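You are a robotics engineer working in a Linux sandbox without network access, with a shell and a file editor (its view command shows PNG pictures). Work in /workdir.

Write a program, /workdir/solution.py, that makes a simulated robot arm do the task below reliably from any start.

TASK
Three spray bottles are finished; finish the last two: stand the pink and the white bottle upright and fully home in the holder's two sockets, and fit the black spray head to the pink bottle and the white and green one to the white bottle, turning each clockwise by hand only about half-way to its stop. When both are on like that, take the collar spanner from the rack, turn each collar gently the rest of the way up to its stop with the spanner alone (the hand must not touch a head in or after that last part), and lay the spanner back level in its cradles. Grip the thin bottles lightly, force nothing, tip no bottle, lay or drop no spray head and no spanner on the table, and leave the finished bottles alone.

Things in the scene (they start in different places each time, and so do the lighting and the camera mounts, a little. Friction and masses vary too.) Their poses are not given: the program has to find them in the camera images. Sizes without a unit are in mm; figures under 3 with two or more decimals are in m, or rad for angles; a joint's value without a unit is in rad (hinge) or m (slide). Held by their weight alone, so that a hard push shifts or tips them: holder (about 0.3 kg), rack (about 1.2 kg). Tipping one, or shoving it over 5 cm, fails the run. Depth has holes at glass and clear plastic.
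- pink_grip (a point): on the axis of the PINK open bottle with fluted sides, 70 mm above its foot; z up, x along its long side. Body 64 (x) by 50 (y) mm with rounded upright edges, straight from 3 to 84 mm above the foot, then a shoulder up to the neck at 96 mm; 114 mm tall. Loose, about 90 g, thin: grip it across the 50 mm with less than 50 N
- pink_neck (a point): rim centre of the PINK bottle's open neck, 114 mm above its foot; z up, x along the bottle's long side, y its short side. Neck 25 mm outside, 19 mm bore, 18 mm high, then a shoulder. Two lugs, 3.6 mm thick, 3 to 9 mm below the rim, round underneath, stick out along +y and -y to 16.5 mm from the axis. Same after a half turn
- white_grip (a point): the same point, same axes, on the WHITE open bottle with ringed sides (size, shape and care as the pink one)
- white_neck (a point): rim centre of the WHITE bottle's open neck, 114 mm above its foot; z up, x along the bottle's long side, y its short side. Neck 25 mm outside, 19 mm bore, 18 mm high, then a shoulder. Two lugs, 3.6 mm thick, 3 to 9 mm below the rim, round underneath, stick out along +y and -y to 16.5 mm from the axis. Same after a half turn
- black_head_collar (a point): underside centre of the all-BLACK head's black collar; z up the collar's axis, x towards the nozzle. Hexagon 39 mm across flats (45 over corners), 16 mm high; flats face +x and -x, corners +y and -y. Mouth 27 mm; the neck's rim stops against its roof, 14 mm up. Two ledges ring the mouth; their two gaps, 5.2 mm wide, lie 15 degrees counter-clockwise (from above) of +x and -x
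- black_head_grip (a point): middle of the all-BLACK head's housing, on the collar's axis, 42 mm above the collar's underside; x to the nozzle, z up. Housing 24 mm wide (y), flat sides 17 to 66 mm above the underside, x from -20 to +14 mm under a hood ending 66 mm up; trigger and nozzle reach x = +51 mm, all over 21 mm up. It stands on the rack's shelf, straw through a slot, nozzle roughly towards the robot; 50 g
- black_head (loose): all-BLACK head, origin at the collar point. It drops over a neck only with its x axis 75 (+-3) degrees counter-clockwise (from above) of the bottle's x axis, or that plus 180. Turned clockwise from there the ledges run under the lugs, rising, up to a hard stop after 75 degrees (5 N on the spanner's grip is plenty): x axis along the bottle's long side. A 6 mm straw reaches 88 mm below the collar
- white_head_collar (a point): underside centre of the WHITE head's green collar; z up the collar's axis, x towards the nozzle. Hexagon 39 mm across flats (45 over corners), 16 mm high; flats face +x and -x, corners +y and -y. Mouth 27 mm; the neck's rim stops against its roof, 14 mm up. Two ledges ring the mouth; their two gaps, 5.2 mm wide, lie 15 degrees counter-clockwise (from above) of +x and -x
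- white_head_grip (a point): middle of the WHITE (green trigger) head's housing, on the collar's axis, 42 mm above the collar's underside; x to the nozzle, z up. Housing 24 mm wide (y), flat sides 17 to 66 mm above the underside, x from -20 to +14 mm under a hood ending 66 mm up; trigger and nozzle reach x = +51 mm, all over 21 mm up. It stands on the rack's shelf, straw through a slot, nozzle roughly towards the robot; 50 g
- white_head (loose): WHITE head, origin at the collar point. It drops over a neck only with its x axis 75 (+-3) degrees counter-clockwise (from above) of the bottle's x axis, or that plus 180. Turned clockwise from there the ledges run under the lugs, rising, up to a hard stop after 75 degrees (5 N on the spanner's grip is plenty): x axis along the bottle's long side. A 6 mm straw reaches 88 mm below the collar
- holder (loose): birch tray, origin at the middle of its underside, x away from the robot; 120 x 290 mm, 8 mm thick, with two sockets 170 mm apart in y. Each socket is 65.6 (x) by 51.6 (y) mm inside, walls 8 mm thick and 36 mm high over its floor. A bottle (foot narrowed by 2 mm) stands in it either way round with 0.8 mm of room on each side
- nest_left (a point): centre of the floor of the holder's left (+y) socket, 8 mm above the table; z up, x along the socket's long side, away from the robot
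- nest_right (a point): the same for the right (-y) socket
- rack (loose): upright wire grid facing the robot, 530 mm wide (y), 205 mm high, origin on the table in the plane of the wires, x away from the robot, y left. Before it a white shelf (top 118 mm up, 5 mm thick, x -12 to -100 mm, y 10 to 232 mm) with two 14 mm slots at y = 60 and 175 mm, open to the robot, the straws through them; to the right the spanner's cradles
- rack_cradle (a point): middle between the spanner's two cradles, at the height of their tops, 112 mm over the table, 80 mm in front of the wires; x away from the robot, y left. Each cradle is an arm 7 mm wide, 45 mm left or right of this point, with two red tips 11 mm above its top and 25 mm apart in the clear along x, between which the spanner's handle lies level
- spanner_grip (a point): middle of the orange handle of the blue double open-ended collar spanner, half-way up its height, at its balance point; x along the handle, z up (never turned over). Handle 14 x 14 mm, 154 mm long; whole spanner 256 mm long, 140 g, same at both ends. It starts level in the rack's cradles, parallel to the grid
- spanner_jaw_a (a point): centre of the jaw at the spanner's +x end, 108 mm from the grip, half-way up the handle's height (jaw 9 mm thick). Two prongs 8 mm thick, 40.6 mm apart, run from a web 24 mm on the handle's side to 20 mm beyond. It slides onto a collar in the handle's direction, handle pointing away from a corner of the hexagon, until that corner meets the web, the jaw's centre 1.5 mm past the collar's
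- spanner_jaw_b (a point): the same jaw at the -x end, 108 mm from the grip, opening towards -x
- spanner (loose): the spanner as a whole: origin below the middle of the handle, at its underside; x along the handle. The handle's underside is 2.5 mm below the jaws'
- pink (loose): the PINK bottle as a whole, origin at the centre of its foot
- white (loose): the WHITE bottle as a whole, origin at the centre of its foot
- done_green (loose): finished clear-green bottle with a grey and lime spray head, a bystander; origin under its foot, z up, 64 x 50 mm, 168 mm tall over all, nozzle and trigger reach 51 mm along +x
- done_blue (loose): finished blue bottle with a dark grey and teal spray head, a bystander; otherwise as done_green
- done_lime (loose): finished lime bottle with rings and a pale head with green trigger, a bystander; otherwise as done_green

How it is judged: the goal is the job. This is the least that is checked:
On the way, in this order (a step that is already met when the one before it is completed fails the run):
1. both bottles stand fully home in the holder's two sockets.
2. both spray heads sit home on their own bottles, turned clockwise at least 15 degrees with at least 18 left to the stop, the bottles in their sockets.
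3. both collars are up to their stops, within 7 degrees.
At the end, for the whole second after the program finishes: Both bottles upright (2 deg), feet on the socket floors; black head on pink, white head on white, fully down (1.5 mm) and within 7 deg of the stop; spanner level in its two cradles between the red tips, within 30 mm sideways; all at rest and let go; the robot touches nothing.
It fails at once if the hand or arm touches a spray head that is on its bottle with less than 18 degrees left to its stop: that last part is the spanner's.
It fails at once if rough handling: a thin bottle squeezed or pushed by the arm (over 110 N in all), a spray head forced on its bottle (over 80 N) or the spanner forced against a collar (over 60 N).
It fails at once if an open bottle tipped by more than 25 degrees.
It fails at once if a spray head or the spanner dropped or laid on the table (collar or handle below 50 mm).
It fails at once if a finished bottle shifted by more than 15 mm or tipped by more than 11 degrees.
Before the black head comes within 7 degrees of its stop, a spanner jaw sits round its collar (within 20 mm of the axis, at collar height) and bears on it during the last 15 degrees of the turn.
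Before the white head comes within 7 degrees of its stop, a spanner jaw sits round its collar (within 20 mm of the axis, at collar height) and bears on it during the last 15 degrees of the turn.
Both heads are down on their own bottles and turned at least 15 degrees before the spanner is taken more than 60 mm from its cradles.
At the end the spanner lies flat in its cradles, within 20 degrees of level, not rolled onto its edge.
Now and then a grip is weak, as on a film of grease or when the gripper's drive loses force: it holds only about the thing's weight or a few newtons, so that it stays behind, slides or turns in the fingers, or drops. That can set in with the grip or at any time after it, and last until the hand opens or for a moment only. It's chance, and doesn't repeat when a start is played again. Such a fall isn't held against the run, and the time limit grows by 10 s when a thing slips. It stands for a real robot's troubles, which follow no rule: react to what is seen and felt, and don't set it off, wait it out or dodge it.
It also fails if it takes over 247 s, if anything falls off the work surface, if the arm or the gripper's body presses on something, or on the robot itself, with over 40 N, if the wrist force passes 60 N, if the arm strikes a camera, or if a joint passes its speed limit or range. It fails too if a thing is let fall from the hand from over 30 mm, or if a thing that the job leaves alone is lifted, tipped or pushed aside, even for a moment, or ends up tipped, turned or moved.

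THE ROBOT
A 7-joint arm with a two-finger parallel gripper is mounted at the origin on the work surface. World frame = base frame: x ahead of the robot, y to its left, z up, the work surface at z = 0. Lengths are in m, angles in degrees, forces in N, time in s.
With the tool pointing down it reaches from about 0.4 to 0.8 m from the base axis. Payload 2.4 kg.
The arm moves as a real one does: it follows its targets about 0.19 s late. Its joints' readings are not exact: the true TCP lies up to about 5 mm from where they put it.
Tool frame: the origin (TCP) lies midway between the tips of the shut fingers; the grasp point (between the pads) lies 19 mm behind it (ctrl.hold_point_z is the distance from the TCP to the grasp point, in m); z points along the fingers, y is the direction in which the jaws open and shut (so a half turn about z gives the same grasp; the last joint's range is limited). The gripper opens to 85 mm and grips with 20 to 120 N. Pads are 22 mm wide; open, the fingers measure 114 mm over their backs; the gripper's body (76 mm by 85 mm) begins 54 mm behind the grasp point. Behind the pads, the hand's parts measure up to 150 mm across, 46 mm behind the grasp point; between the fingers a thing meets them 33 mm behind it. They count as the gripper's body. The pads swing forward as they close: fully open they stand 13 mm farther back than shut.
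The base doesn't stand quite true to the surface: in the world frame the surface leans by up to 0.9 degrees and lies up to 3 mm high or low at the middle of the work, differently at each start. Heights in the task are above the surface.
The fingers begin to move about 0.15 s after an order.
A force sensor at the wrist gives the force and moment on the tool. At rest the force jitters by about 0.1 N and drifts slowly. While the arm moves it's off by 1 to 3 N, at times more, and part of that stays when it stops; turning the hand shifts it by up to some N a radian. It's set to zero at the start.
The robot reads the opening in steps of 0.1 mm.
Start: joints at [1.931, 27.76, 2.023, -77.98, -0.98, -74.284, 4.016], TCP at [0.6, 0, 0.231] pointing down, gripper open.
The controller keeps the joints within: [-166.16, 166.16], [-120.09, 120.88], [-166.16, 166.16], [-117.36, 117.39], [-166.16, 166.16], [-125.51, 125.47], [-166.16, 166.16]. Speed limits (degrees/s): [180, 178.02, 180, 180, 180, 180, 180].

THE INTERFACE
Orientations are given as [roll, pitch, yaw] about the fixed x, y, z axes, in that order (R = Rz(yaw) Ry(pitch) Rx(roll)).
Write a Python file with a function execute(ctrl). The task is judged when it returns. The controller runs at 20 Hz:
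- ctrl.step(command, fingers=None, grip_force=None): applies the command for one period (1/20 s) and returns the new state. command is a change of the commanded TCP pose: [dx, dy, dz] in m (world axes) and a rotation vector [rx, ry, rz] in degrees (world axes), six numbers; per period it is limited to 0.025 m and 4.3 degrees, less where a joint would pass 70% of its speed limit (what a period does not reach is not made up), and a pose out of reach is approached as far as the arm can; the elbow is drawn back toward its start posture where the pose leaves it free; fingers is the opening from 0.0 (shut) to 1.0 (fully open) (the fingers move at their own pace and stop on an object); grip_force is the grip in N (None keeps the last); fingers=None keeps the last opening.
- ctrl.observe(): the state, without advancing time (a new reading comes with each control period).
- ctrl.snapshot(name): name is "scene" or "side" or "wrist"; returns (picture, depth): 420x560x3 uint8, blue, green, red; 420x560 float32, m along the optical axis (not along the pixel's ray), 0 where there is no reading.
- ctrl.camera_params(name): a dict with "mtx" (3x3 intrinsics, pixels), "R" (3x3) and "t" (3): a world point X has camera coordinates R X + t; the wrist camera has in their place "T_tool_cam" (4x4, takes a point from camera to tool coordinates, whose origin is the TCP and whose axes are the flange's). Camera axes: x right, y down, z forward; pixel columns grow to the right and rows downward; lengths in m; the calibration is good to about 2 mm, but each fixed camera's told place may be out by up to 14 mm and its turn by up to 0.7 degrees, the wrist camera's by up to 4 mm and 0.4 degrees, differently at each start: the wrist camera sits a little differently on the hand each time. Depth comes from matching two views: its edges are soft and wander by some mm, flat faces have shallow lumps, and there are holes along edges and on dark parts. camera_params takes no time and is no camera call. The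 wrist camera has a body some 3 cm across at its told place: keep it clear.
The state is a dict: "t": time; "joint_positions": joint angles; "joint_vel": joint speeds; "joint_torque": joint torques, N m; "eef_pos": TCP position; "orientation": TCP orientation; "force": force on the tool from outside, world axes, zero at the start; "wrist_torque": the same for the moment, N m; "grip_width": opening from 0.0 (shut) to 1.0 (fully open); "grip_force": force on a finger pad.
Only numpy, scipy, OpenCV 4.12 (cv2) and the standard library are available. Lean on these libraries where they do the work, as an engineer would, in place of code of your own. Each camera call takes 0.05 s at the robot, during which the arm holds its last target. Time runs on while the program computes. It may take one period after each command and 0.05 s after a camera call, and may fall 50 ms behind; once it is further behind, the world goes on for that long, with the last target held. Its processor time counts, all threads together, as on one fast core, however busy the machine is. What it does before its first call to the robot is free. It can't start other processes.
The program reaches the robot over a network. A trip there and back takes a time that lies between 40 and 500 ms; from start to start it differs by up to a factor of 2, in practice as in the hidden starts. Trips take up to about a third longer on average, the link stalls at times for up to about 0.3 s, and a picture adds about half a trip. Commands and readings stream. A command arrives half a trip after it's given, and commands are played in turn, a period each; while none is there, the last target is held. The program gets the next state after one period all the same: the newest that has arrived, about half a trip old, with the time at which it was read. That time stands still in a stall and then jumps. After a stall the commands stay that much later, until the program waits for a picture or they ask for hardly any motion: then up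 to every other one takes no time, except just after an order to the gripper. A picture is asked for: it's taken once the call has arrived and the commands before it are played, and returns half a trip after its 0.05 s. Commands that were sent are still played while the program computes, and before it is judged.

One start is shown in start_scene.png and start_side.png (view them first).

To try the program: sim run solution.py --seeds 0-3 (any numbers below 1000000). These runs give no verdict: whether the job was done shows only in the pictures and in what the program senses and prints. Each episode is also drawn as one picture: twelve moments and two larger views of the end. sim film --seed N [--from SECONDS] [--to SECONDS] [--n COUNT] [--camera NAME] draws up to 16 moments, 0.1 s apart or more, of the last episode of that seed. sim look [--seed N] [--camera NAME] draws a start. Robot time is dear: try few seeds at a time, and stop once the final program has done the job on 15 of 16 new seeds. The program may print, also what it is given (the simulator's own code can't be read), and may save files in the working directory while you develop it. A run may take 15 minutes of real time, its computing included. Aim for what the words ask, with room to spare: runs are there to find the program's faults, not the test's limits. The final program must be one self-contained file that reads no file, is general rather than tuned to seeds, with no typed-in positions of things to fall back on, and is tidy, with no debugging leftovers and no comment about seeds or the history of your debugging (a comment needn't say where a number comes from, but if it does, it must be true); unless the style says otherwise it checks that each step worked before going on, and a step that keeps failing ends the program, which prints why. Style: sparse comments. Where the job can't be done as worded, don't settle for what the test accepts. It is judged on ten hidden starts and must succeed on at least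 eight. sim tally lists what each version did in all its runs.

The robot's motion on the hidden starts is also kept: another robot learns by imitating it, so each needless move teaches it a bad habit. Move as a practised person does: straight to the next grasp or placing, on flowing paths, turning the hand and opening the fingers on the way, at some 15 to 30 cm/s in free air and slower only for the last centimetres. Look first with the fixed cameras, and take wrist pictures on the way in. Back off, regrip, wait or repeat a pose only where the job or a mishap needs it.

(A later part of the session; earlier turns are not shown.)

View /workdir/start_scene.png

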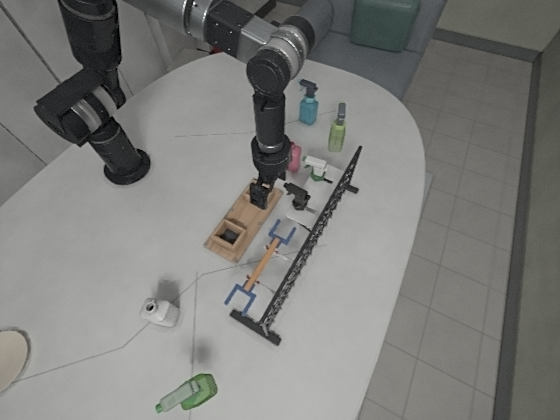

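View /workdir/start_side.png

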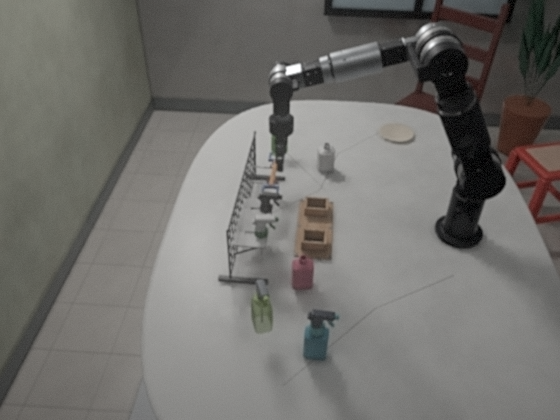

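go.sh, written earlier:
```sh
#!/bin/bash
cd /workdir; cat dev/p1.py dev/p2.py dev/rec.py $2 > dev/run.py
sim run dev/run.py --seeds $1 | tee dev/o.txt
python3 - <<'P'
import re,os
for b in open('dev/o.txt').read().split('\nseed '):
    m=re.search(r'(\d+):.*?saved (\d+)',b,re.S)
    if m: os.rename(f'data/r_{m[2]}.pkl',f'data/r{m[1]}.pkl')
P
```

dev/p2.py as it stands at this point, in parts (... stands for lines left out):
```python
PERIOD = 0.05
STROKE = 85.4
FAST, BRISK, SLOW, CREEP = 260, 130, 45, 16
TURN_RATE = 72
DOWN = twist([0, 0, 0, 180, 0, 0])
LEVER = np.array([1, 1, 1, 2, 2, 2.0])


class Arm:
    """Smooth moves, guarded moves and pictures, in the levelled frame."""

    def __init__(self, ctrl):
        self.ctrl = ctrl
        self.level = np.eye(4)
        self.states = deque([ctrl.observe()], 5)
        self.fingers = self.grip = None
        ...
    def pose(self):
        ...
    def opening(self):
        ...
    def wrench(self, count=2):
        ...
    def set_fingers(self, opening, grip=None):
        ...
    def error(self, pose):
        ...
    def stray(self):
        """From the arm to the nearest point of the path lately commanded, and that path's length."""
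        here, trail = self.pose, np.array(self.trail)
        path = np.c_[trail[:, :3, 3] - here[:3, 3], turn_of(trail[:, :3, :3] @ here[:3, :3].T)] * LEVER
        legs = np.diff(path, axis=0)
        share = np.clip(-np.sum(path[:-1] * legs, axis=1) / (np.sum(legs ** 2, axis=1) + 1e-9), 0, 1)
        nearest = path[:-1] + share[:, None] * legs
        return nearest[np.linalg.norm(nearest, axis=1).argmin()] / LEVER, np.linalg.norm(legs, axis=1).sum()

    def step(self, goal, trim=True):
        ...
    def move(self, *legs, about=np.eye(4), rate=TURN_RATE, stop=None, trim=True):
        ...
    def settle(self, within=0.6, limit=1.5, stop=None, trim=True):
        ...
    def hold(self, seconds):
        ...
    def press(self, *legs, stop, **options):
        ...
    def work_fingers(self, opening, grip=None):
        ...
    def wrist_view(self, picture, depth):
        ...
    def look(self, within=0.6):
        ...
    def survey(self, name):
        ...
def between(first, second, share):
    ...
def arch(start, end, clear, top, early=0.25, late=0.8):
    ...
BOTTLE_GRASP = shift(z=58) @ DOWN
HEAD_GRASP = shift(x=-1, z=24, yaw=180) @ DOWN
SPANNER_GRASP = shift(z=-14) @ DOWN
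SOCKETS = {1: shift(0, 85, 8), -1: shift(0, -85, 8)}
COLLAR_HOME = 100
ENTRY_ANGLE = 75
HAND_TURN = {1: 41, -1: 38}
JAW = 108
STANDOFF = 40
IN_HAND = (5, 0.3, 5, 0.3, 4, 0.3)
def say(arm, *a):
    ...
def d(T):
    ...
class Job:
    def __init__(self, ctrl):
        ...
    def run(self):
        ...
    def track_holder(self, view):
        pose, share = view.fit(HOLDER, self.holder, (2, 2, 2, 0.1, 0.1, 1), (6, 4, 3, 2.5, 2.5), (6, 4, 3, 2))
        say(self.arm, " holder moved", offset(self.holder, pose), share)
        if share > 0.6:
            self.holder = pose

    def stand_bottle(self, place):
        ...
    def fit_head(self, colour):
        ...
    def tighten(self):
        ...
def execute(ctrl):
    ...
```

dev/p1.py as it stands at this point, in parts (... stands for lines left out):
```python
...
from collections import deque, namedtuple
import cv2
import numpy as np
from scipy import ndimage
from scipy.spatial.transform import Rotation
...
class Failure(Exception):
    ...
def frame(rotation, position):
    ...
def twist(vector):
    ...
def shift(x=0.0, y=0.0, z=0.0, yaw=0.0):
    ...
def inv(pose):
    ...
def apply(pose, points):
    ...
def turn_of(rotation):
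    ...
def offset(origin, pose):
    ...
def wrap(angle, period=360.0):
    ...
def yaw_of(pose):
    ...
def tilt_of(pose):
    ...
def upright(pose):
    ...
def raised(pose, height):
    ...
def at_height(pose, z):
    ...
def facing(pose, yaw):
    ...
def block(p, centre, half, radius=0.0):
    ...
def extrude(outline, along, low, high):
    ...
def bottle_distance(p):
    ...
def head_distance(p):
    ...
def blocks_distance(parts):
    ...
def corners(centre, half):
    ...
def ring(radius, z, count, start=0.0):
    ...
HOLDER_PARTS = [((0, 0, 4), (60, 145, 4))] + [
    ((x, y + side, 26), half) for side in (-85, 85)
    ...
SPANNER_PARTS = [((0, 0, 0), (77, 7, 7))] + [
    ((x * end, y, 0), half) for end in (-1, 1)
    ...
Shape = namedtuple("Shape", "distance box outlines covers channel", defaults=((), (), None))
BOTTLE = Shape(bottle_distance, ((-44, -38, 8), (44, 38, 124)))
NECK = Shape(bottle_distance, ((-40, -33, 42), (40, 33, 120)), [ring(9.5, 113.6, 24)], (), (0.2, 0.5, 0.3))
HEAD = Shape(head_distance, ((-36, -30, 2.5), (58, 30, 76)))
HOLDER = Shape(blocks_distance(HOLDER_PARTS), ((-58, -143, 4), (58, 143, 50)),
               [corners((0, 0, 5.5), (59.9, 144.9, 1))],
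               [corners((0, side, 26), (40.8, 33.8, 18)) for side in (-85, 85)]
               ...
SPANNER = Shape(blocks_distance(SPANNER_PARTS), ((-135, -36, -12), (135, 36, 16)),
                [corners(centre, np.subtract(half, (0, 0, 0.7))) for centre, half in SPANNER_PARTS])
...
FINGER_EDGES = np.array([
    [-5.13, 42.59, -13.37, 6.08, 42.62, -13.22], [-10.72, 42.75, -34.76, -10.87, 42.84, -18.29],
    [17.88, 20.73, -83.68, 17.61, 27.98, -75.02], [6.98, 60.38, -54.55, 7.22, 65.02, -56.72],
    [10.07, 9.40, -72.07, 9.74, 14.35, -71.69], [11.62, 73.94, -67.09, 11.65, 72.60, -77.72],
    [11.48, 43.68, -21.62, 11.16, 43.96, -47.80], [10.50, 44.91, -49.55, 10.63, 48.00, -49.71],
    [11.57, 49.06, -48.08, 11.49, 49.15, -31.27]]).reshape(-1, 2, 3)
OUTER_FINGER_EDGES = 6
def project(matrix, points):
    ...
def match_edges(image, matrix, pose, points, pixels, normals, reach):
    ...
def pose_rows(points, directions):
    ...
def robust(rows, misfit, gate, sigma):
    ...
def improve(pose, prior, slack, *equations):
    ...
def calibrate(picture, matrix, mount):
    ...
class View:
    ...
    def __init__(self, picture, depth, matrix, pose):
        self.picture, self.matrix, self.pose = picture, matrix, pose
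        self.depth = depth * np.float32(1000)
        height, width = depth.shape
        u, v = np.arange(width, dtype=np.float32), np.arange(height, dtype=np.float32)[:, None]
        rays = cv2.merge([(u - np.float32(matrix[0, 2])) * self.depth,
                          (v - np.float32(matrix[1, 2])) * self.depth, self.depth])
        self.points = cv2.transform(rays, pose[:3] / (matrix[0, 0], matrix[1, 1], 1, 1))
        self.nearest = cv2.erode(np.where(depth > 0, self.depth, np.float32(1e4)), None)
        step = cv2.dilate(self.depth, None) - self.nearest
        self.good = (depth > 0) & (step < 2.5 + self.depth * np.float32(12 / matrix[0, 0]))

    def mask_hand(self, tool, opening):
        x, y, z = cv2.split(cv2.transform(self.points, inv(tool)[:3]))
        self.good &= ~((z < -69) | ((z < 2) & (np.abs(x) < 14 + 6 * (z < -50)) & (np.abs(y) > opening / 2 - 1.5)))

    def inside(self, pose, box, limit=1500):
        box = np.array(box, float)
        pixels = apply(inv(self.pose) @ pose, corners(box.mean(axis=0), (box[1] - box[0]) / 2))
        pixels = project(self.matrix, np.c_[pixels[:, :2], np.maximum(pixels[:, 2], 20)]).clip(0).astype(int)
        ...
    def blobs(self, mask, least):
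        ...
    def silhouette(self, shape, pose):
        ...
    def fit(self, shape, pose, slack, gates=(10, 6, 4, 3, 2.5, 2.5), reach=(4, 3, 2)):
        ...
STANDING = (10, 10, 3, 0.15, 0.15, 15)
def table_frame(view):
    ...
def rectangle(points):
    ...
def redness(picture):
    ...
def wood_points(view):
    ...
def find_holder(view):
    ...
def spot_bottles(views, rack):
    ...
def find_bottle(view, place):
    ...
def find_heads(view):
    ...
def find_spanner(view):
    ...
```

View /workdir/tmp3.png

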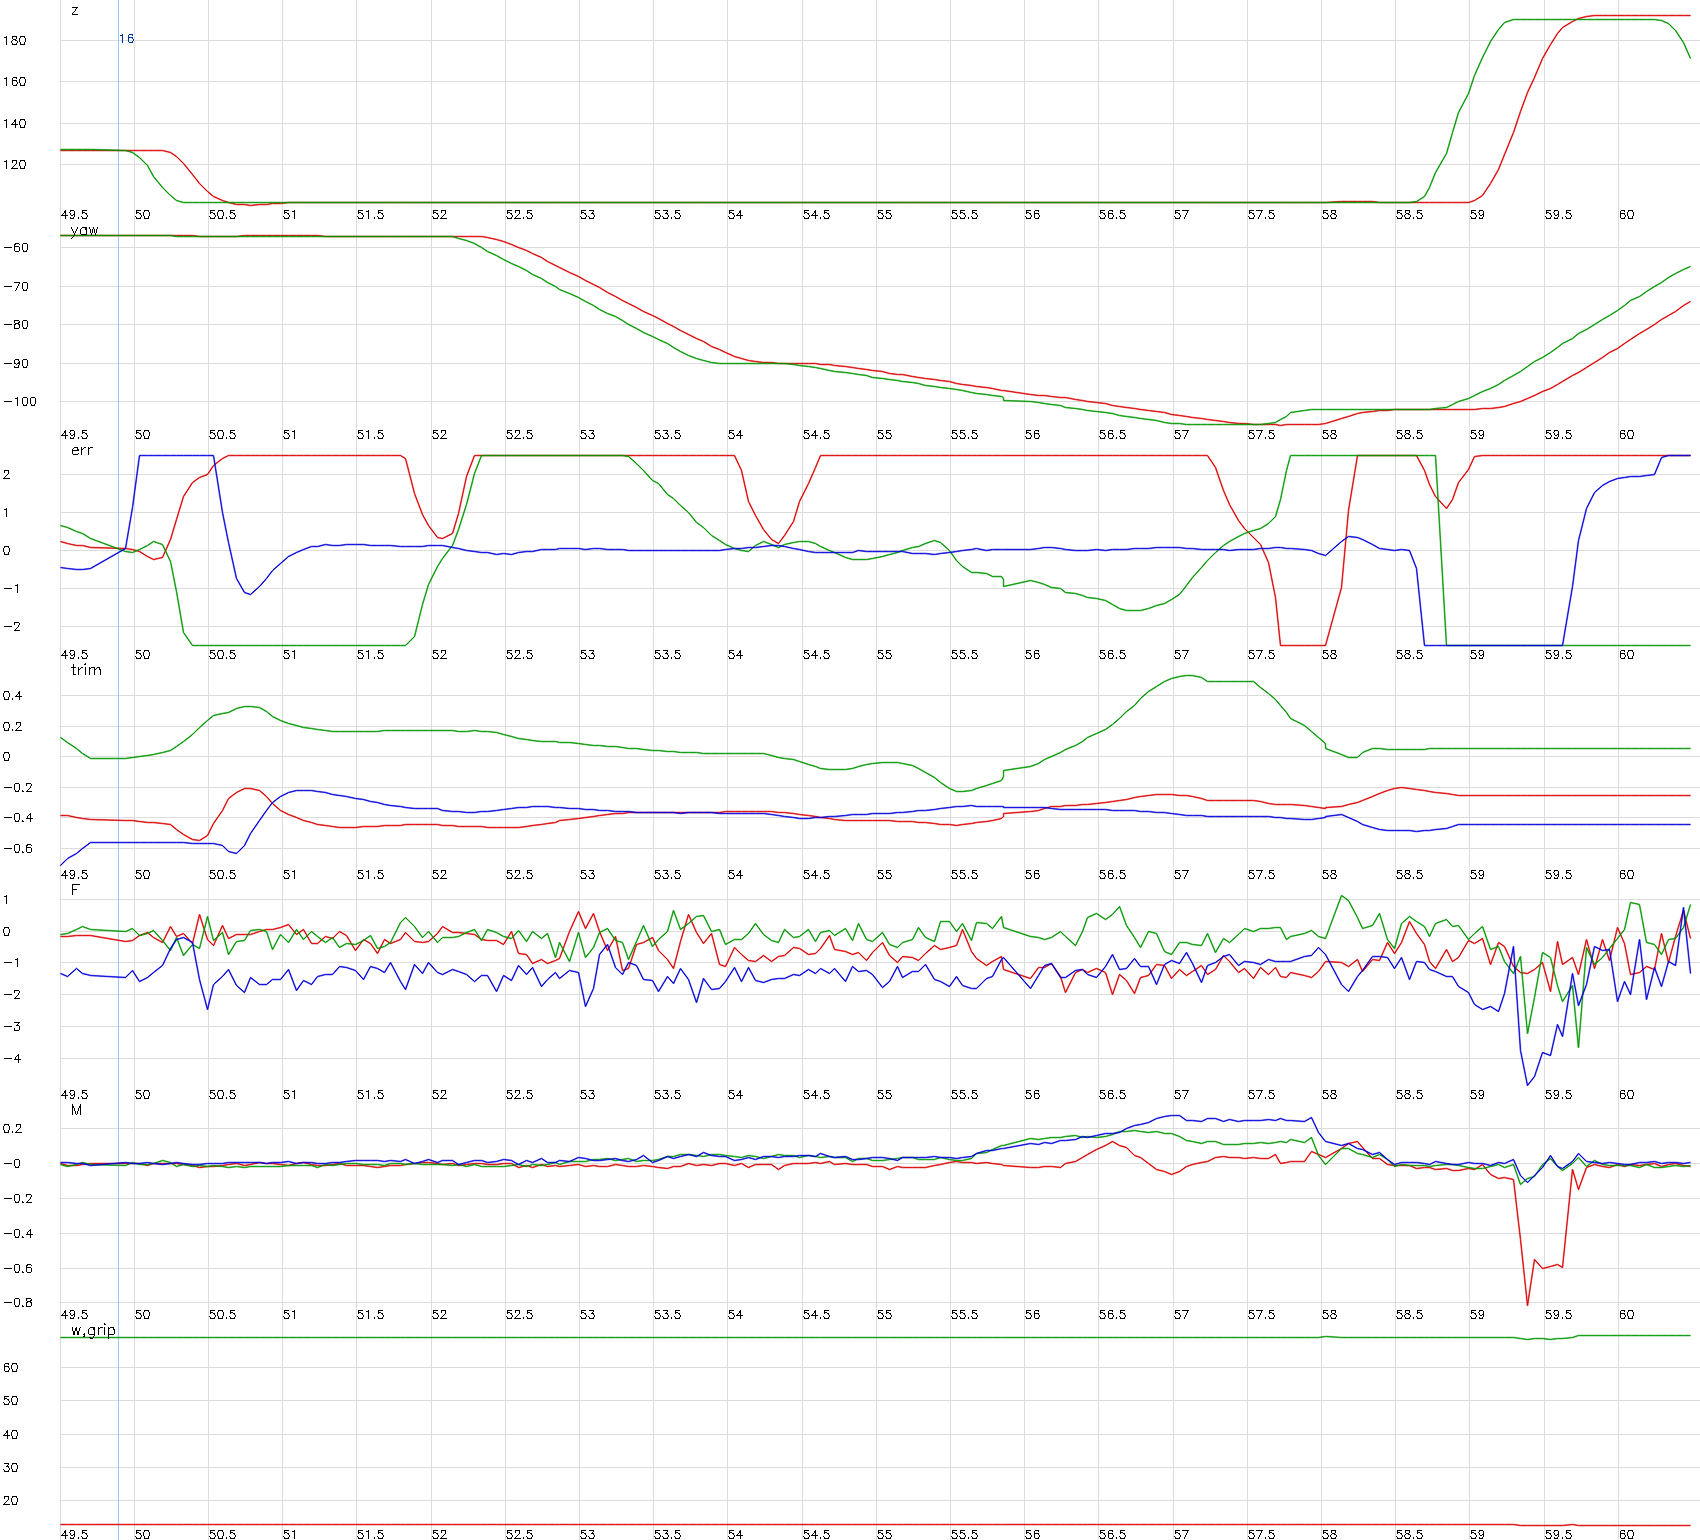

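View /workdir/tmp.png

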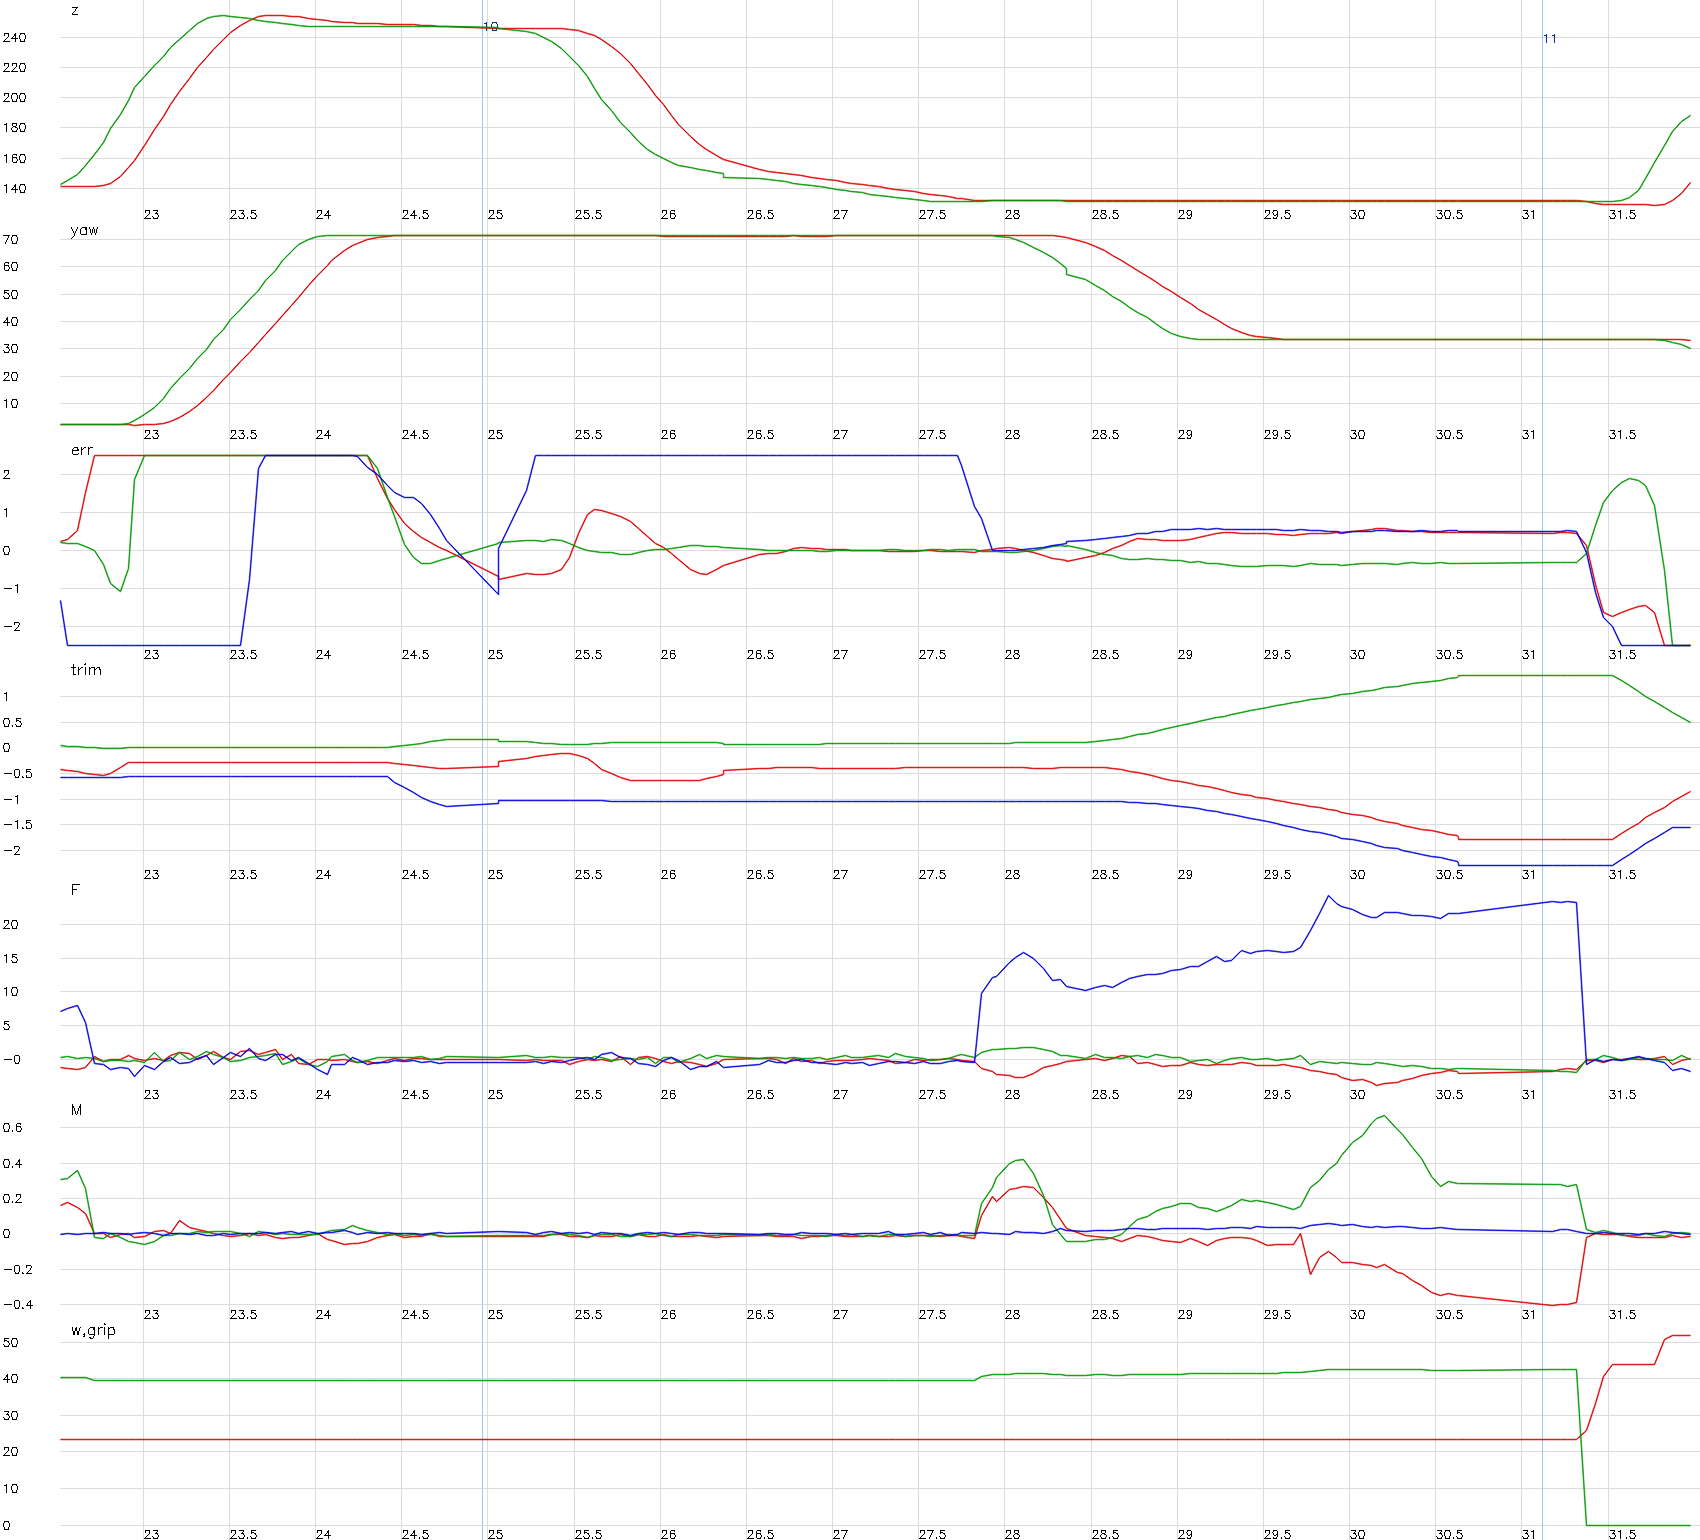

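```bash
cd /workdir; cat > dev/p2.py <<'E'


# ---------------------------------------------------------------- motion

PERIOD = 0.05
STROKE = 85.4
FAST, BRISK, SLOW, CREEP = 260, 130, 45, 16
TURN_RATE = 72
DOWN = twist([0, 0, 0, 180, 0, 0])
LEVER = np.array([1, 1, 1, 2, 2, 2.0])
TRIM_GAIN = np.array([0.06, 0.06, 0.02, 0.04, 0.04, 0.04])


def change(start, end):
    return np.r_[end[:3, 3] - start[:3, 3], turn_of(end[:3, :3] @ start[:3, :3].T)]


def changed(pose, vector):
    return frame(twist(vector)[:3, :3] @ pose[:3, :3], pose[:3, 3] + vector[:3])


def between(start, end, share):
    return changed(start, share * change(start, end))


def arch(start, end, clear, top, shares=(0.25, 0.8)):
    """Legs that rise straight up to `clear`, then swing over to the end, no lower than `top`."""
    legs = [(at_height(start, clear), FAST)] if start[2, 3] < clear else []
    for share in shares:
        via = between(start, end, share)
        legs.append((at_height(via, max(top, via[2, 3])), FAST))
    return [*legs, (end, FAST)]


class Arm:
    """Smooth moves, guarded moves and pictures, in the levelled frame."""

    def __init__(self, ctrl):
        self.ctrl = ctrl
        self.level = np.eye(4)
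        self.states = deque([ctrl.observe()], 5)
        self.order = {}
        self.trim, self.tare = np.zeros(6), np.zeros(6)
        camera = ctrl.camera_params("wrist")
        self.matrix, mount = camera["mtx"], np.asarray(camera["T_tool_cam"])
        picture, depth = ctrl.snapshot("wrist")
        self.mount = calibrate(picture, self.matrix, frame(mount[:3, :3], mount[:3, 3] * 1000))
        self.level = table_frame(View(picture, depth, self.matrix, self.pose @ self.mount))
        self.first_view = self.wrist_view(picture, depth, self.pose)
        self.goal = self.sent = self.pose
        self.trail = deque([self.goal], 16)

    @property
    def pose(self):
        state = self.states[-1]
        rotation = Rotation.from_euler("xyz", state["orientation"], degrees=True).as_matrix()
        return inv(self.level) @ frame(rotation, np.asarray(state["eef_pos"]) * 1000)

    @property
    def opening(self):
        return self.states[-1]["grip_width"] * STROKE

    def load(self, count=2):
        """Force and moment on the tool since the last taring."""
        recent = list(self.states)[-count:]
        return np.mean([np.r_[state["force"], state["wrist_torque"]] for state in recent], axis=0) - self.tare

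    def zero_load(self):
        self.tare = self.tare + self.load(3)

    def set_fingers(self, opening, grip=None):
        self.order = {"fingers": opening / STROKE, "grip_force": grip}

    def stray(self):
        """From the arm to the nearest point of the path lately commanded, and that path's length."""
        here, trail = self.pose, np.array(self.trail)
        path = np.c_[trail[:, :3, 3] - here[:3, 3], turn_of(trail[:, :3, :3] @ here[:3, :3].T)] * LEVER
        legs = np.diff(path, axis=0)
        share = np.clip(-np.sum(path[:-1] * legs, axis=1) / (np.sum(legs ** 2, axis=1) + 1e-9), 0, 1)
        nearest = path[:-1] + share[:, None] * legs
        return nearest[np.linalg.norm(nearest, axis=1).argmin()] / LEVER, np.linalg.norm(legs, axis=1).sum()

    def step(self, goal, free=True):
        """One period towards the goal. In free, slow motion the arm's tracking error is trimmed out."""
        self.goal = goal
        self.trail.append(goal)
        stray, length = self.stray()
        if free and length < 70 and np.linalg.norm(self.load()[:3]) < 3.5:
            self.trim = np.clip(self.trim + TRIM_GAIN * np.clip(stray, -1.5, 1.5), -8, 8)
        move = change(self.sent, changed(goal, self.trim))
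        move /= max(1, np.linalg.norm(move[:3]) / 20, np.linalg.norm(move[3:]) / 4.2)
        self.sent = changed(self.sent, move)
        command = np.r_[self.level[:3, :3] @ move[:3] / 1000, self.level[:3, :3] @ move[3:]]
        self.states.append(self.ctrl.step(command, **self.order))
        self.order = {}

    def move(self, *legs, about=np.eye(4), rate=TURN_RATE, stop=None, free=True, bear=None):
        """Take the tool-fixed frame `about` through (pose, speed) legs with rounded corners.

        Halts and returns False if `stop` trips. With `bear`, gives way upward to keep that force.
        """
        start = self.goal @ about
        knots = np.array([np.zeros(6)] + [change(start, pose) for pose, _ in legs])
        lengths, turns = np.linalg.norm(np.diff(knots, axis=0).reshape(-1, 2, 3), axis=2).T
        times = np.cumsum([0, *np.maximum(lengths / [speed for _, speed in legs], turns / rate)])
        window = np.hanning(9)[1:-1]
        clock = np.arange(-5, times[-1] / PERIOD + 7) * PERIOD
        path = [np.convolve(np.interp(clock, times, column), window / window.sum(), "valid") for column in knots.T]
        lift = 0.0
        for point in np.transpose(path):
            if bear is not None:
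                lift = np.clip(lift + 0.008 * (self.load()[2] - bear), -0.3, 1.5)
            self.step(raised(changed(start, point), lift) @ inv(about), free)
            if stop is not None and stop():
                return self.halt()
        return True

    def halt(self):
        here = self.pose
        while np.linalg.norm(change(self.sent, changed(here, self.trim)) * LEVER) > 0.01:
            self.step(here, False)
        return False

    def settle(self, within, limit=1.0, stop=None, free=True):
        for _ in range(round(limit / PERIOD)):
            if np.linalg.norm(change(self.pose, self.goal) * LEVER) < within:
                break
            self.step(self.goal, free)
            if stop is not None and stop():
                return self.halt()
        return True

    def press(self, *legs, stop, **options):
        """A guarded move that keeps watch until the arm has caught up."""
        return self.move(*legs, stop=stop, **options) and self.settle(0.9, 0.6, stop, False)

    def work_fingers(self, opening, grip=None):
        """Open or close, and wait until the fingers are nearly there or have stopped on something."""
        before = self.opening
        self.set_fingers(opening, grip)
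        for _ in range(30):
            self.step(self.goal, False)
            last, now = self.states[-2], self.states[-1]
            still = now["t"] > last["t"] + 0.02 and abs(now["grip_width"] - last["grip_width"]) * STROKE < 0.3
            if abs(self.opening - opening) < 6 or (still and abs(self.opening - before) > 2):
                break

    def wrist_view(self, picture, depth, tool):
        view = View(picture, depth, self.matrix, tool @ self.mount)
        view.mask_hand(tool, self.opening)
        return view

    def look(self, within=1.3, free=True):
        self.settle(within, free=free)
        before, asked = self.pose, self.states[-1]["t"]
        picture, depth = self.ctrl.snapshot("wrist")
        self.states.append(self.ctrl.observe())
        elapsed = max(self.states[-1]["t"] - asked, 0.15)
        return self.wrist_view(picture, depth, between(before, self.pose, 1 - 0.06 / elapsed))

    def survey(self, name):
        camera = self.ctrl.camera_params(name)
        pose = inv(frame(camera["R"], np.asarray(camera["t"]) * 1000))
        picture, depth = self.ctrl.snapshot(name)
        level = table_frame(View(picture, depth, camera["mtx"], pose))
        return View(picture, depth, camera["mtx"], inv(level) @ pose)


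# ---------------------------------------------------------------- the job

# pose: the tool in the thing's frame; width: where the fingers should stop; opening: on the way in and out.
Grasp = namedtuple("Grasp", "shape pose width opening force")
BOTTLE_GRASP = Grasp(BOTTLE, shift(z=58) @ DOWN, 49.6, 72, 28)
HEAD_GRASP = Grasp(HEAD, shift(x=-1, z=23, yaw=180) @ DOWN, 23.6, 46, 40)
SPANNER_GRASP = Grasp(SPANNER, shift(z=-14) @ DOWN, 13.0, 36, 60)

LEFT, RIGHT = 1, -1
COLLAR_HOME = 100.3
ENTRY_ANGLE = 75
HAND_TURN = {LEFT: 41, RIGHT: 38}  # the left one a little more, to keep the spanner's grip within reach
JAW, STANDOFF = 108, 40
OVER_HEADS = 198
TRIES = 4
IN_HAND = (6, 0.3, 6, 0.3, 6, 0.3)
SEATED = (3, 3, 1.5, 0.3, 0.3, 3)


def say(arm, *a):
    print("%6.1f" % arm.states[-1]["t"], *[np.round(x, 2) if isinstance(x, (np.ndarray, float)) else x for x in a])


def d(T):
    return np.r_[T[:3, 3], turn_of((inv(upright(T)) @ T)[:3, :3])[:2], yaw_of(T)]


class Job:
    def __init__(self, ctrl):
        self.arm = arm = Arm(ctrl)
        view = arm.first_view
        self.holder, self.racked, spanner = find_holder(view), find_heads(view), find_spanner(view)
        if spanner is None or not self.racked:
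            raise Failure("the spanner and a spray head were not found on the rack")
        self.cradle = facing(spanner, -90)
        self.rack = upright(self.cradle) @ shift(yaw=90)
        self.spots = spot_bottles([arm.survey("scene"), arm.survey("side")], self.rack)
        self.colours, self.bottles, self.heads = {}, {}, {}
        self.grasp = self.held = self.gripped = None
        say(arm, "holder", d(self.holder), np.round(self.spots).tolist(), list(self.racked))

    def run(self):
        for place in sorted(self.spots[:2], key=lambda place: place[1]):
            self.stand_bottle(place)
        for _ in range(2):
            waiting = [side for side in self.colours if side not in self.heads and self.colours[side] in self.racked]
            self.fit_head(min(waiting, key=lambda side: self.racked[self.colours[side]][1, 3]))
        self.tighten()

    # -- holding things

    def take(self, grasp, pose, above):
        """Come down on the thing from the tool height `above` and grip it."""
        arm, tool = self.arm, pose @ grasp.pose
        arm.set_fingers(grasp.opening)
        arm.move((at_height(tool, above), FAST), (raised(tool, 10), 220), (tool, BRISK))
        arm.settle(4)
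        arm.work_fingers(0, grasp.force)
        self.grasp, self.held, self.gripped = grasp, inv(grasp.pose), arm.opening
        say(arm, " grip", arm.opening, arm.states[-1]["grip_force"])
        return abs(arm.opening - grasp.width) < 2.5

    def slipped(self):
        return abs(self.arm.opening - self.gripped) > 2

    def carry(self, *legs, **options):
        return self.arm.move(*legs, about=self.held, stop=self.slipped, **options)

    def in_hand(self, view):
        """Measure the held thing afresh; return its pose, or None if it is no longer in the fingers."""
        expected = view.tool @ self.held
        pose, share = view.fit(self.grasp.shape, expected, IN_HAND)
        say(self.arm, " in hand", offset(expected, pose), share, self.arm.states[-1]["force"], self.arm.states[-1]["grip_force"])
        if share < 0.7 or self.slipped():
            raise Failure("slip")
        self.held = inv(view.tool) @ pose
        return pose

    def release(self):
        self.arm.work_fingers(self.grasp.opening)

    def track_holder(self, view):
        pose, share = view.fit(HOLDER, self.holder, (3, 3, 2, 0.1, 0.1, 1.5), (6, 4, 3, 2.5, 2.5), (6, 4, 3, 2))
        say(self.arm, " holder moved", offset(self.holder, pose), share)
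        if share > 0.6:
            moved = pose @ inv(self.holder)
            self.holder = pose
            for poses in (self.bottles, self.heads):
                poses.update({side: moved @ poses[side] for side in poses})

    def socket(self, side):
        return self.holder @ shift(0, 85 * side, 8)

    # -- bottles

    def stand_bottle(self, place):
        arm = self.arm
        arm.set_fingers(BOTTLE_GRASP.opening)
        start = arm.goal[2, 3] > 200
        arm.move(*arch(arm.goal, shift(*place, 175) @ DOWN, 135, 212 if start else 165, (0.55,) if start else (0.2,)))
        bottle, colour = find_bottle(arm.look(4), place)
        say(arm, colour, d(bottle))
        bottle = facing(bottle, 0)
        side = LEFT if apply(inv(self.holder), bottle[:3, 3])[1] > 0 else RIGHT
        self.take(BOTTLE_GRASP, bottle, 128)
        self.carry(*arch(bottle, raised(self.socket(side), 50), 62, 72, (0.15, 0.8)))
        view = arm.look()
        self.track_holder(view)
        self.in_hand(view)
        home = self.socket(side)
        arm.zero_load()
        ok = arm.press((raised(home, 42), 60), (raised(home, 31), 28), (raised(home, 5), 75), (home, CREEP),
                       about=self.held, stop=lambda: arm.load()[2] > 4)
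        bottle = self.in_hand(arm.look(free=False))
        say(arm, " seated", ok, offset(home, bottle), arm.load())
        self.colours[side], self.bottles[side] = colour, bottle
        self.release()

    # -- heads

    def fit_head(self, side):
        arm, colour = self.arm, self.colours[side]
        hover = at_height(self.racked[colour] @ HEAD_GRASP.pose, 222)
        arm.move(*arch(arm.goal, hover, 185 if self.heads else 135, 208, (0.4,)))
        view = arm.look(4)
        self.racked.update(find_heads(view))
        head, share = view.fit(HEAD, self.racked[colour], STANDING)
        say(arm, colour, "head", d(head), share)
        self.take(HEAD_GRASP, head, 195)
        bottle = facing(self.bottles[side], 180)
        hover = bottle @ shift(z=214, yaw=ENTRY_ANGLE)
        out = shift(*(-42 * self.rack[:3, 0])) @ head
        self.carry((raised(head, 48), 200), (raised(out, 90), FAST), (at_height(between(out, hover, 0.4), 232), FAST), (hover, FAST))
        view = arm.look()
        self.in_hand(view)
        self.track_holder(view)
        bottle = facing(self.bottles[side], 180)
        neck, share = view.fit(NECK, bottle, (2, 2, 0.1, 0.15, 0.15, 0.7), (5, 3, 3, 2.5, 2.5), (3, 2, 2))
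        say(arm, " neck", offset(bottle, neck), share, offset(facing(self.socket(side), 180), neck))
        bottle = self.bottles[side] = neck
        home = bottle @ shift(z=COLLAR_HOME, yaw=ENTRY_ANGLE)
        arm.zero_load()
        ok = arm.press((raised(home, 104), 60), (raised(home, 32), 160), (raised(home, 20), SLOW), (home, CREEP),
                       about=self.held, stop=lambda: arm.load()[2] > 4)
        say(arm, " down", ok, offset(home, arm.pose @ self.held), arm.load())
        if offset(home, arm.pose @ self.held)[2] > 1.5:
            arm.look()
            raise Failure("stuck")
        arm.move((arm.goal @ self.held @ shift(yaw=-HAND_TURN[side]), SLOW), about=self.held, rate=45, free=False, bear=2)
        head = self.in_hand(arm.look(2.5, False))
        say(arm, " turned", offset(bottle, head), arm.load())
        self.heads[side] = head
        self.release()

    # -- spanner

    def track_head(self, view, side):
        pose, share = view.fit(HEAD, self.heads[side], (3, 3, 1.5, 0.3, 0.3, 12))
        say(self.arm, " head", side, offset(self.heads[side], pose), share, len(view.inside(pose, HEAD.box, 9999)), "left", wrap(yaw_of(pose) - yaw_of(self.holder), 180))
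        if share > 0.8:
            self.heads[side] = pose

    def on_collar(self, side):
        """The spanner with a jaw round the collar and its handle pointing away from the other bottle."""
        return facing(self.heads[side] @ shift(z=8, yaw=90), -70) @ shift(x=-side * JAW)

    def turn_collar(self, side):
        arm = self.arm
        on = self.on_collar(side)
        ready = on @ shift(x=-side * STANDOFF)
        arm.zero_load()
        legs = [(at_height(ready, min((arm.goal @ self.held)[2, 3], 188)), FAST), (raised(ready, 8), 200), (ready, BRISK),
                (on @ shift(x=-side * 22), 30), (on, 36)]
        blocked = lambda: np.linalg.norm(arm.load()[:3]) > 5
        ok = arm.press(*legs, about=self.held, stop=blocked)
        say(arm, " on", ok, arm.load())
        if not ok:
            raise Failure("stuck")
        head = self.heads[side]
        axis = self.held @ inv(on) @ head
        left = wrap(yaw_of(head) - yaw_of(self.holder), 180)
        ok = arm.press((head @ shift(yaw=-left), SLOW), (head @ shift(yaw=-left - 7.5), SLOW), about=axis, rate=(22, 7), stop=lambda: blocked() or arm.load()[5] > 0.2)
        say(arm, " turned", ok, left, offset(head, arm.pose @ axis), arm.load())
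        self.heads[side] = head @ shift(yaw=-left)
        end = arm.goal @ axis @ shift(yaw=5) @ inv(axis) @ self.held
        return [(end, SLOW), (end @ shift(x=-side * 30), 80), (raised(end @ shift(x=-side * 44), 12), BRISK)]

    def tighten(self):
        arm = self.arm
        hover = at_height(self.cradle @ shift(-30, -55) @ SPANNER_GRASP.pose, 205)
        arm.move(*arch(arm.goal, hover, 185, 200, (0.2,)))
        view = arm.look()
        spanner, share = view.fit(SPANNER, self.cradle, (10, 10, 3, 0.5, 0.5, 5))
        say(arm, "spanner", offset(self.cradle, spanner), share)
        self.cradle = spanner
        self.track_holder(view)
        self.track_head(view, RIGHT)
        self.take(SPANNER_GRASP, spanner, 150)
        ready = self.on_collar(RIGHT) @ shift(x=STANDOFF)
        self.carry(*arch(spanner, raised(ready, 25), 150, 155, (0.2, 0.75)))
        self.in_hand(arm.look())
        away = self.turn_collar(RIGHT)
        over = at_height(self.on_collar(LEFT) @ shift(30, -32), OVER_HEADS)
        self.carry(*away, *arch(away[-1][0], over, OVER_HEADS - 5, OVER_HEADS + 5, (0.1,)))
        view = arm.look()
        self.in_hand(view)
        self.track_holder(view)
        self.track_head(view, LEFT)
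        away = self.turn_collar(LEFT)
        over = self.holder @ shift(85, 20, 235, -90)
        self.carry(*away, *arch(away[-1][0], over, OVER_HEADS - 5, OVER_HEADS + 10, (0.15,)))
        view = arm.look()
        self.in_hand(view)
        self.track_holder(view)
        self.track_head(view, LEFT)
        self.track_head(view, RIGHT)
        arm.zero_load()
        self.carry((raised(spanner, 50), FAST), (raised(spanner, 20), BRISK))
        ok = arm.press((raised(spanner, 5), 60), (raised(spanner, 0.3), CREEP), about=self.held, stop=lambda: arm.load()[2] > 4)
        say(arm, " laid", ok, arm.load())
        self.release()
        arm.move((raised(arm.goal, 70), FAST))
        view = arm.look(4)
        say(arm, "end", offset(spanner, view.fit(SPANNER, spanner, (10, 10, 3, 2, 2, 5))[0]))


def execute(ctrl):
    try:
        Job(ctrl).run()
    except Failure as failure:
        print("Stopped:", failure)
E
python3 - <<'E'
s=open('dev/p1.py').read()
s=s.replace("""    def mask_hand(self, tool, opening):
""","""    def mask_hand(self, tool, opening):
        self.tool = tool
""").replace("self.picture, self.matrix, self.pose = picture, matrix, pose","self.picture, self.matrix, self.pose, self.tool = picture, matrix, pose, None")
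open('dev/p1.py','w').write(s)
E
dev/go.sh 2,3 || dev/go.sh 2-3
```

```text
seed 2: ran (65.2 s, 0.36 s of it while the program computed)
  peaks (forces smoothed over 0.04 s; joint_speed as a share of its limit): {'wrist_N': 12.48, 'joint_speed': 0.5}
  printed:
       0.0 holder [483.02  -9.14  -0.19   0.02  -0.09  -3.31] [[482.0, -262.0], [496.0, 318.0], [642.0, -399.0]] ['white']
       2.6 white [ 472.72 -272.79    0.31    0.01    0.11   14.42]
       4.1  grip 49.5 31.91
       6.3  holder moved [ 0.02  0.57  0.59 -0.05 -0.04  0.  ] 0.99
       6.3  in hand [-1.53  0.   -0.1  -0.02  0.09 -0.02] 0.98 [ 0.06 -0.34 -1.1 ] 30.26
       8.2  in hand [0.01 0.02 0.03 0.01 0.01 0.02] 0.82 [ 0.29 -0.23  0.62] 30.47
       8.2  seated True [ 0.36  0.51  0.47  0.04 -0.03  0.06] [ 0.27 -0.03  0.8  -0.01 -0.01 -0.01]
      11.3 pink [481.58 307.92  -1.19   0.02   0.09  20.83]
      12.9  grip 49.61 29.79
      14.9  holder moved [ 0.23 -0.69 -0.34  0.02 -0.02  0.08] 0.98
      14.9  in hand [ 0.65 -0.05  0.13 -0.02 -0.09 -0.09] 0.99 [-0.14 -0.13 -1.  ] 29.17
      16.5  in hand [-0.18 -0.01  0.   -0.07  0.14 -0.1 ] 0.99 [-0.43  0.12 -1.13] 29.23
      16.5  seated False [-0.39 -0.06 31.09 -0.1   0.17 -0.11] [-0.44  0.09 -0.    0.03  0.1   0.01]
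      18.8 white head [ 648.01   81.8   117.31    0.06    0.04 -177.47] 0.98
      20.4  grip 23.54 40.68
      23.1  in hand [ 0.17 -0.11  0.18  0.15 -0.1   0.06] 0.99 [-0.23  0.33  0.06] 39.94
      23.1  holder moved [-1.36  0.87 -0.03 -0.    0.01  0.69] 0.96
      23.1  neck [ 0.02  0.63 -0.28 -0.07 -0.02 -0.21] 0.93 [-0.34  0.12  0.2  -0.11  0.   -0.15]
      25.8  down True [ 0.03 -0.16  0.6  -0.04  0.   -0.  ] [ 0.13 -0.12  0.05 -0.   -0.01 -0.  ]
      27.6  in hand [ 0.08 -0.01  0.01  0.06 -0.11  0.02] 0.99 [-0.96 -0.89  5.58] 40.69
      27.6  turned [ 0.41  0.09 99.95  0.09 -0.11 37.15] [-0.22 -0.71  4.1  -0.13  0.05 -0.01]
      30.3 pink head [652.91 196.38 117.04   0.03  -0.05 168.74] 0.98
      32.0  grip 23.54 40.91
      35.1  in hand [ 0.22 -0.1   1.01  0.17 -0.19  0.01] 0.99 [-0.01  0.42 -0.61] 40.99
      35.1  holder moved [ 0.86 -0.47  0.14 -0.03  0.   -0.06] 0.95
      35.1  neck [-0.75  0.67 -0.01  0.08 -0.02  0.33] 0.13 [-0.36  0.74 31.07  0.17 -0.19  0.22]
      37.8  down True [ 0.09 -0.11 -0.16 -0.04 -0.01  0.  ] [ 0.17 -0.19  0.37 -0.   -0.    0.  ]
      39.7  in hand [ 0.08 -0.04  0.01  0.1  -0.08 -0.  ] 0.99 [-0.1   0.05 -0.31] 40.88
      39.7  turned [ 0.54 -0.22 98.85  0.11 -0.13 34.14] [ 0.02 -0.22  0.3   0.01  0.   -0.  ]
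      42.8 spanner [ 0.15  0.27  0.12  2.13 -0.29 -0.12] 0.9
      42.8  holder moved [-1.31  0.07  0.04  0.07  0.02  0.01] 0.96
      42.8  head -1 [-0.46 -0.26 -0.28 -0.04  0.02  0.62] 0.97 8298 left 37.62
      44.7  grip 12.76 60.49
      46.4  in hand [-0.82 -0.34  0.85  0.43 -0.13  0.33] 1.0 [-0.12 -0.2  -1.58] 24.61
      48.2  on True [-0.14 -0.14 -0.39  0.02 -0.    0.01]
      51.5  turned True 37.62 [  0.52   0.39   0.01  -0.01  -0.   -44.98] [-0.5   0.51 -0.22  0.09  0.03  0.07]
      54.9  in hand [ 0.45  0.2  -1.44  0.01 -4.13 -0.12] 0.94 [-0.46 -0.19 -1.13] 24.33
      54.9  holder moved [ 0.44  0.27 -0.46 -0.05  0.11  0.3 ] 0.98
      54.9  head 1 [ 3.55  2.17  1.58 -0.1  -0.34 -5.46] 0.42 8924 left 28.9
      57.3  on True [ 0.05  0.09 -0.35 -0.03 -0.03 -0.  ]
      60.7  turned True 34.36 [  0.45   0.68  -0.02   0.03  -0.04 -41.84] [ 0.01  0.54 -0.15 -0.02 -0.03  0.01]
      63.7  in hand [  1.27  -0.08  -1.99   1.14 -12.06   0.17] 0.64 [-0.18  0.12 -1.26] 63.74
    Stopped: slip
    saved 83229026
seed 3: stopped at 23.42 s: the force at the wrist passed 60 N (23.42 s, 0.17 s of it while the program computed)
  peaks (forces smoothed over 0.04 s; joint_speed as a share of its limit): {'wrist_N': 62.9, 'joint_speed': 0.48}
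  printed:
       0.0 holder [479.38 -12.06  -0.03  -0.01  -0.06   1.18] [[534.0, -302.0], [469.0, 338.0], [659.0, -417.0]] ['pink']
       2.4 pink [ 530.62 -302.78    0.68    0.      0.02  -12.85]
       3.9  grip 49.5 32.55
       6.0  holder moved [ 0.08 -0.17  0.64 -0.02 -0.02 -0.18] 0.99
       6.0  in hand [-0.61  0.   -0.49  0.03 -0.05 -0.03] 0.99 [ 0.28 -0.07 -1.22] 31.16
       7.8  in hand [ 0.06  0.01  0.02  0.01 -0.03 -0.05] 0.82 [-0.3  -0.3  -1.03] 31.16
       7.8  seated True [ 0.01  0.02  0.45  0.01 -0.04 -0.05] [-0.35 -0.12 -0.06  0.   -0.    0.  ]
      10.8 white [457.6  340.73  -2.15   0.     0.04  18.45]
      12.6  grip 49.5 30.56
      14.8  holder moved [-0.28 -0.9  -0.67 -0.03  0.01  0.02] 0.98
      14.8  in hand [-0.28 -0.01  0.13  0.02  0.39  0.01] 0.98 [-0.21  0.   -1.26] 30.45
      16.9  in hand [ 21.67   0.07   7.08  -0.02 -17.43  -0.08] 0.98 [-0.08  0.11 -1.67] 35.44
      16.9  seated False [ 21.36   0.27  36.89  -0.04 -17.35  -0.02] [-0.04 -0.12 -0.31  0.01  0.02 -0.  ]
      18.8 pink head [641.81  63.41 117.23   0.04  -0.03 179.51] 0.98
      20.2  grip 23.54 40.61
      22.8  in hand [-0.02 -0.06 -0.29  0.12  0.03  0.02] 0.99 [ 0.03  0.28 -0.64] 39.62
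      22.8  holder moved [ 1.2   1.2   0.23  0.02  0.01 -0.89] 0.92
      22.8  neck [-5.12 -0.11 -0.01  0.02  0.07  0.34] 0.36 [-5.13 -0.12  0.44  0.01  0.11  0.29]
seed 2 drawn, picture: /workdir/pics/film_41_2.png
seed 3 drawn, picture: /workdir/pics/film_41_3.png
2 run
```

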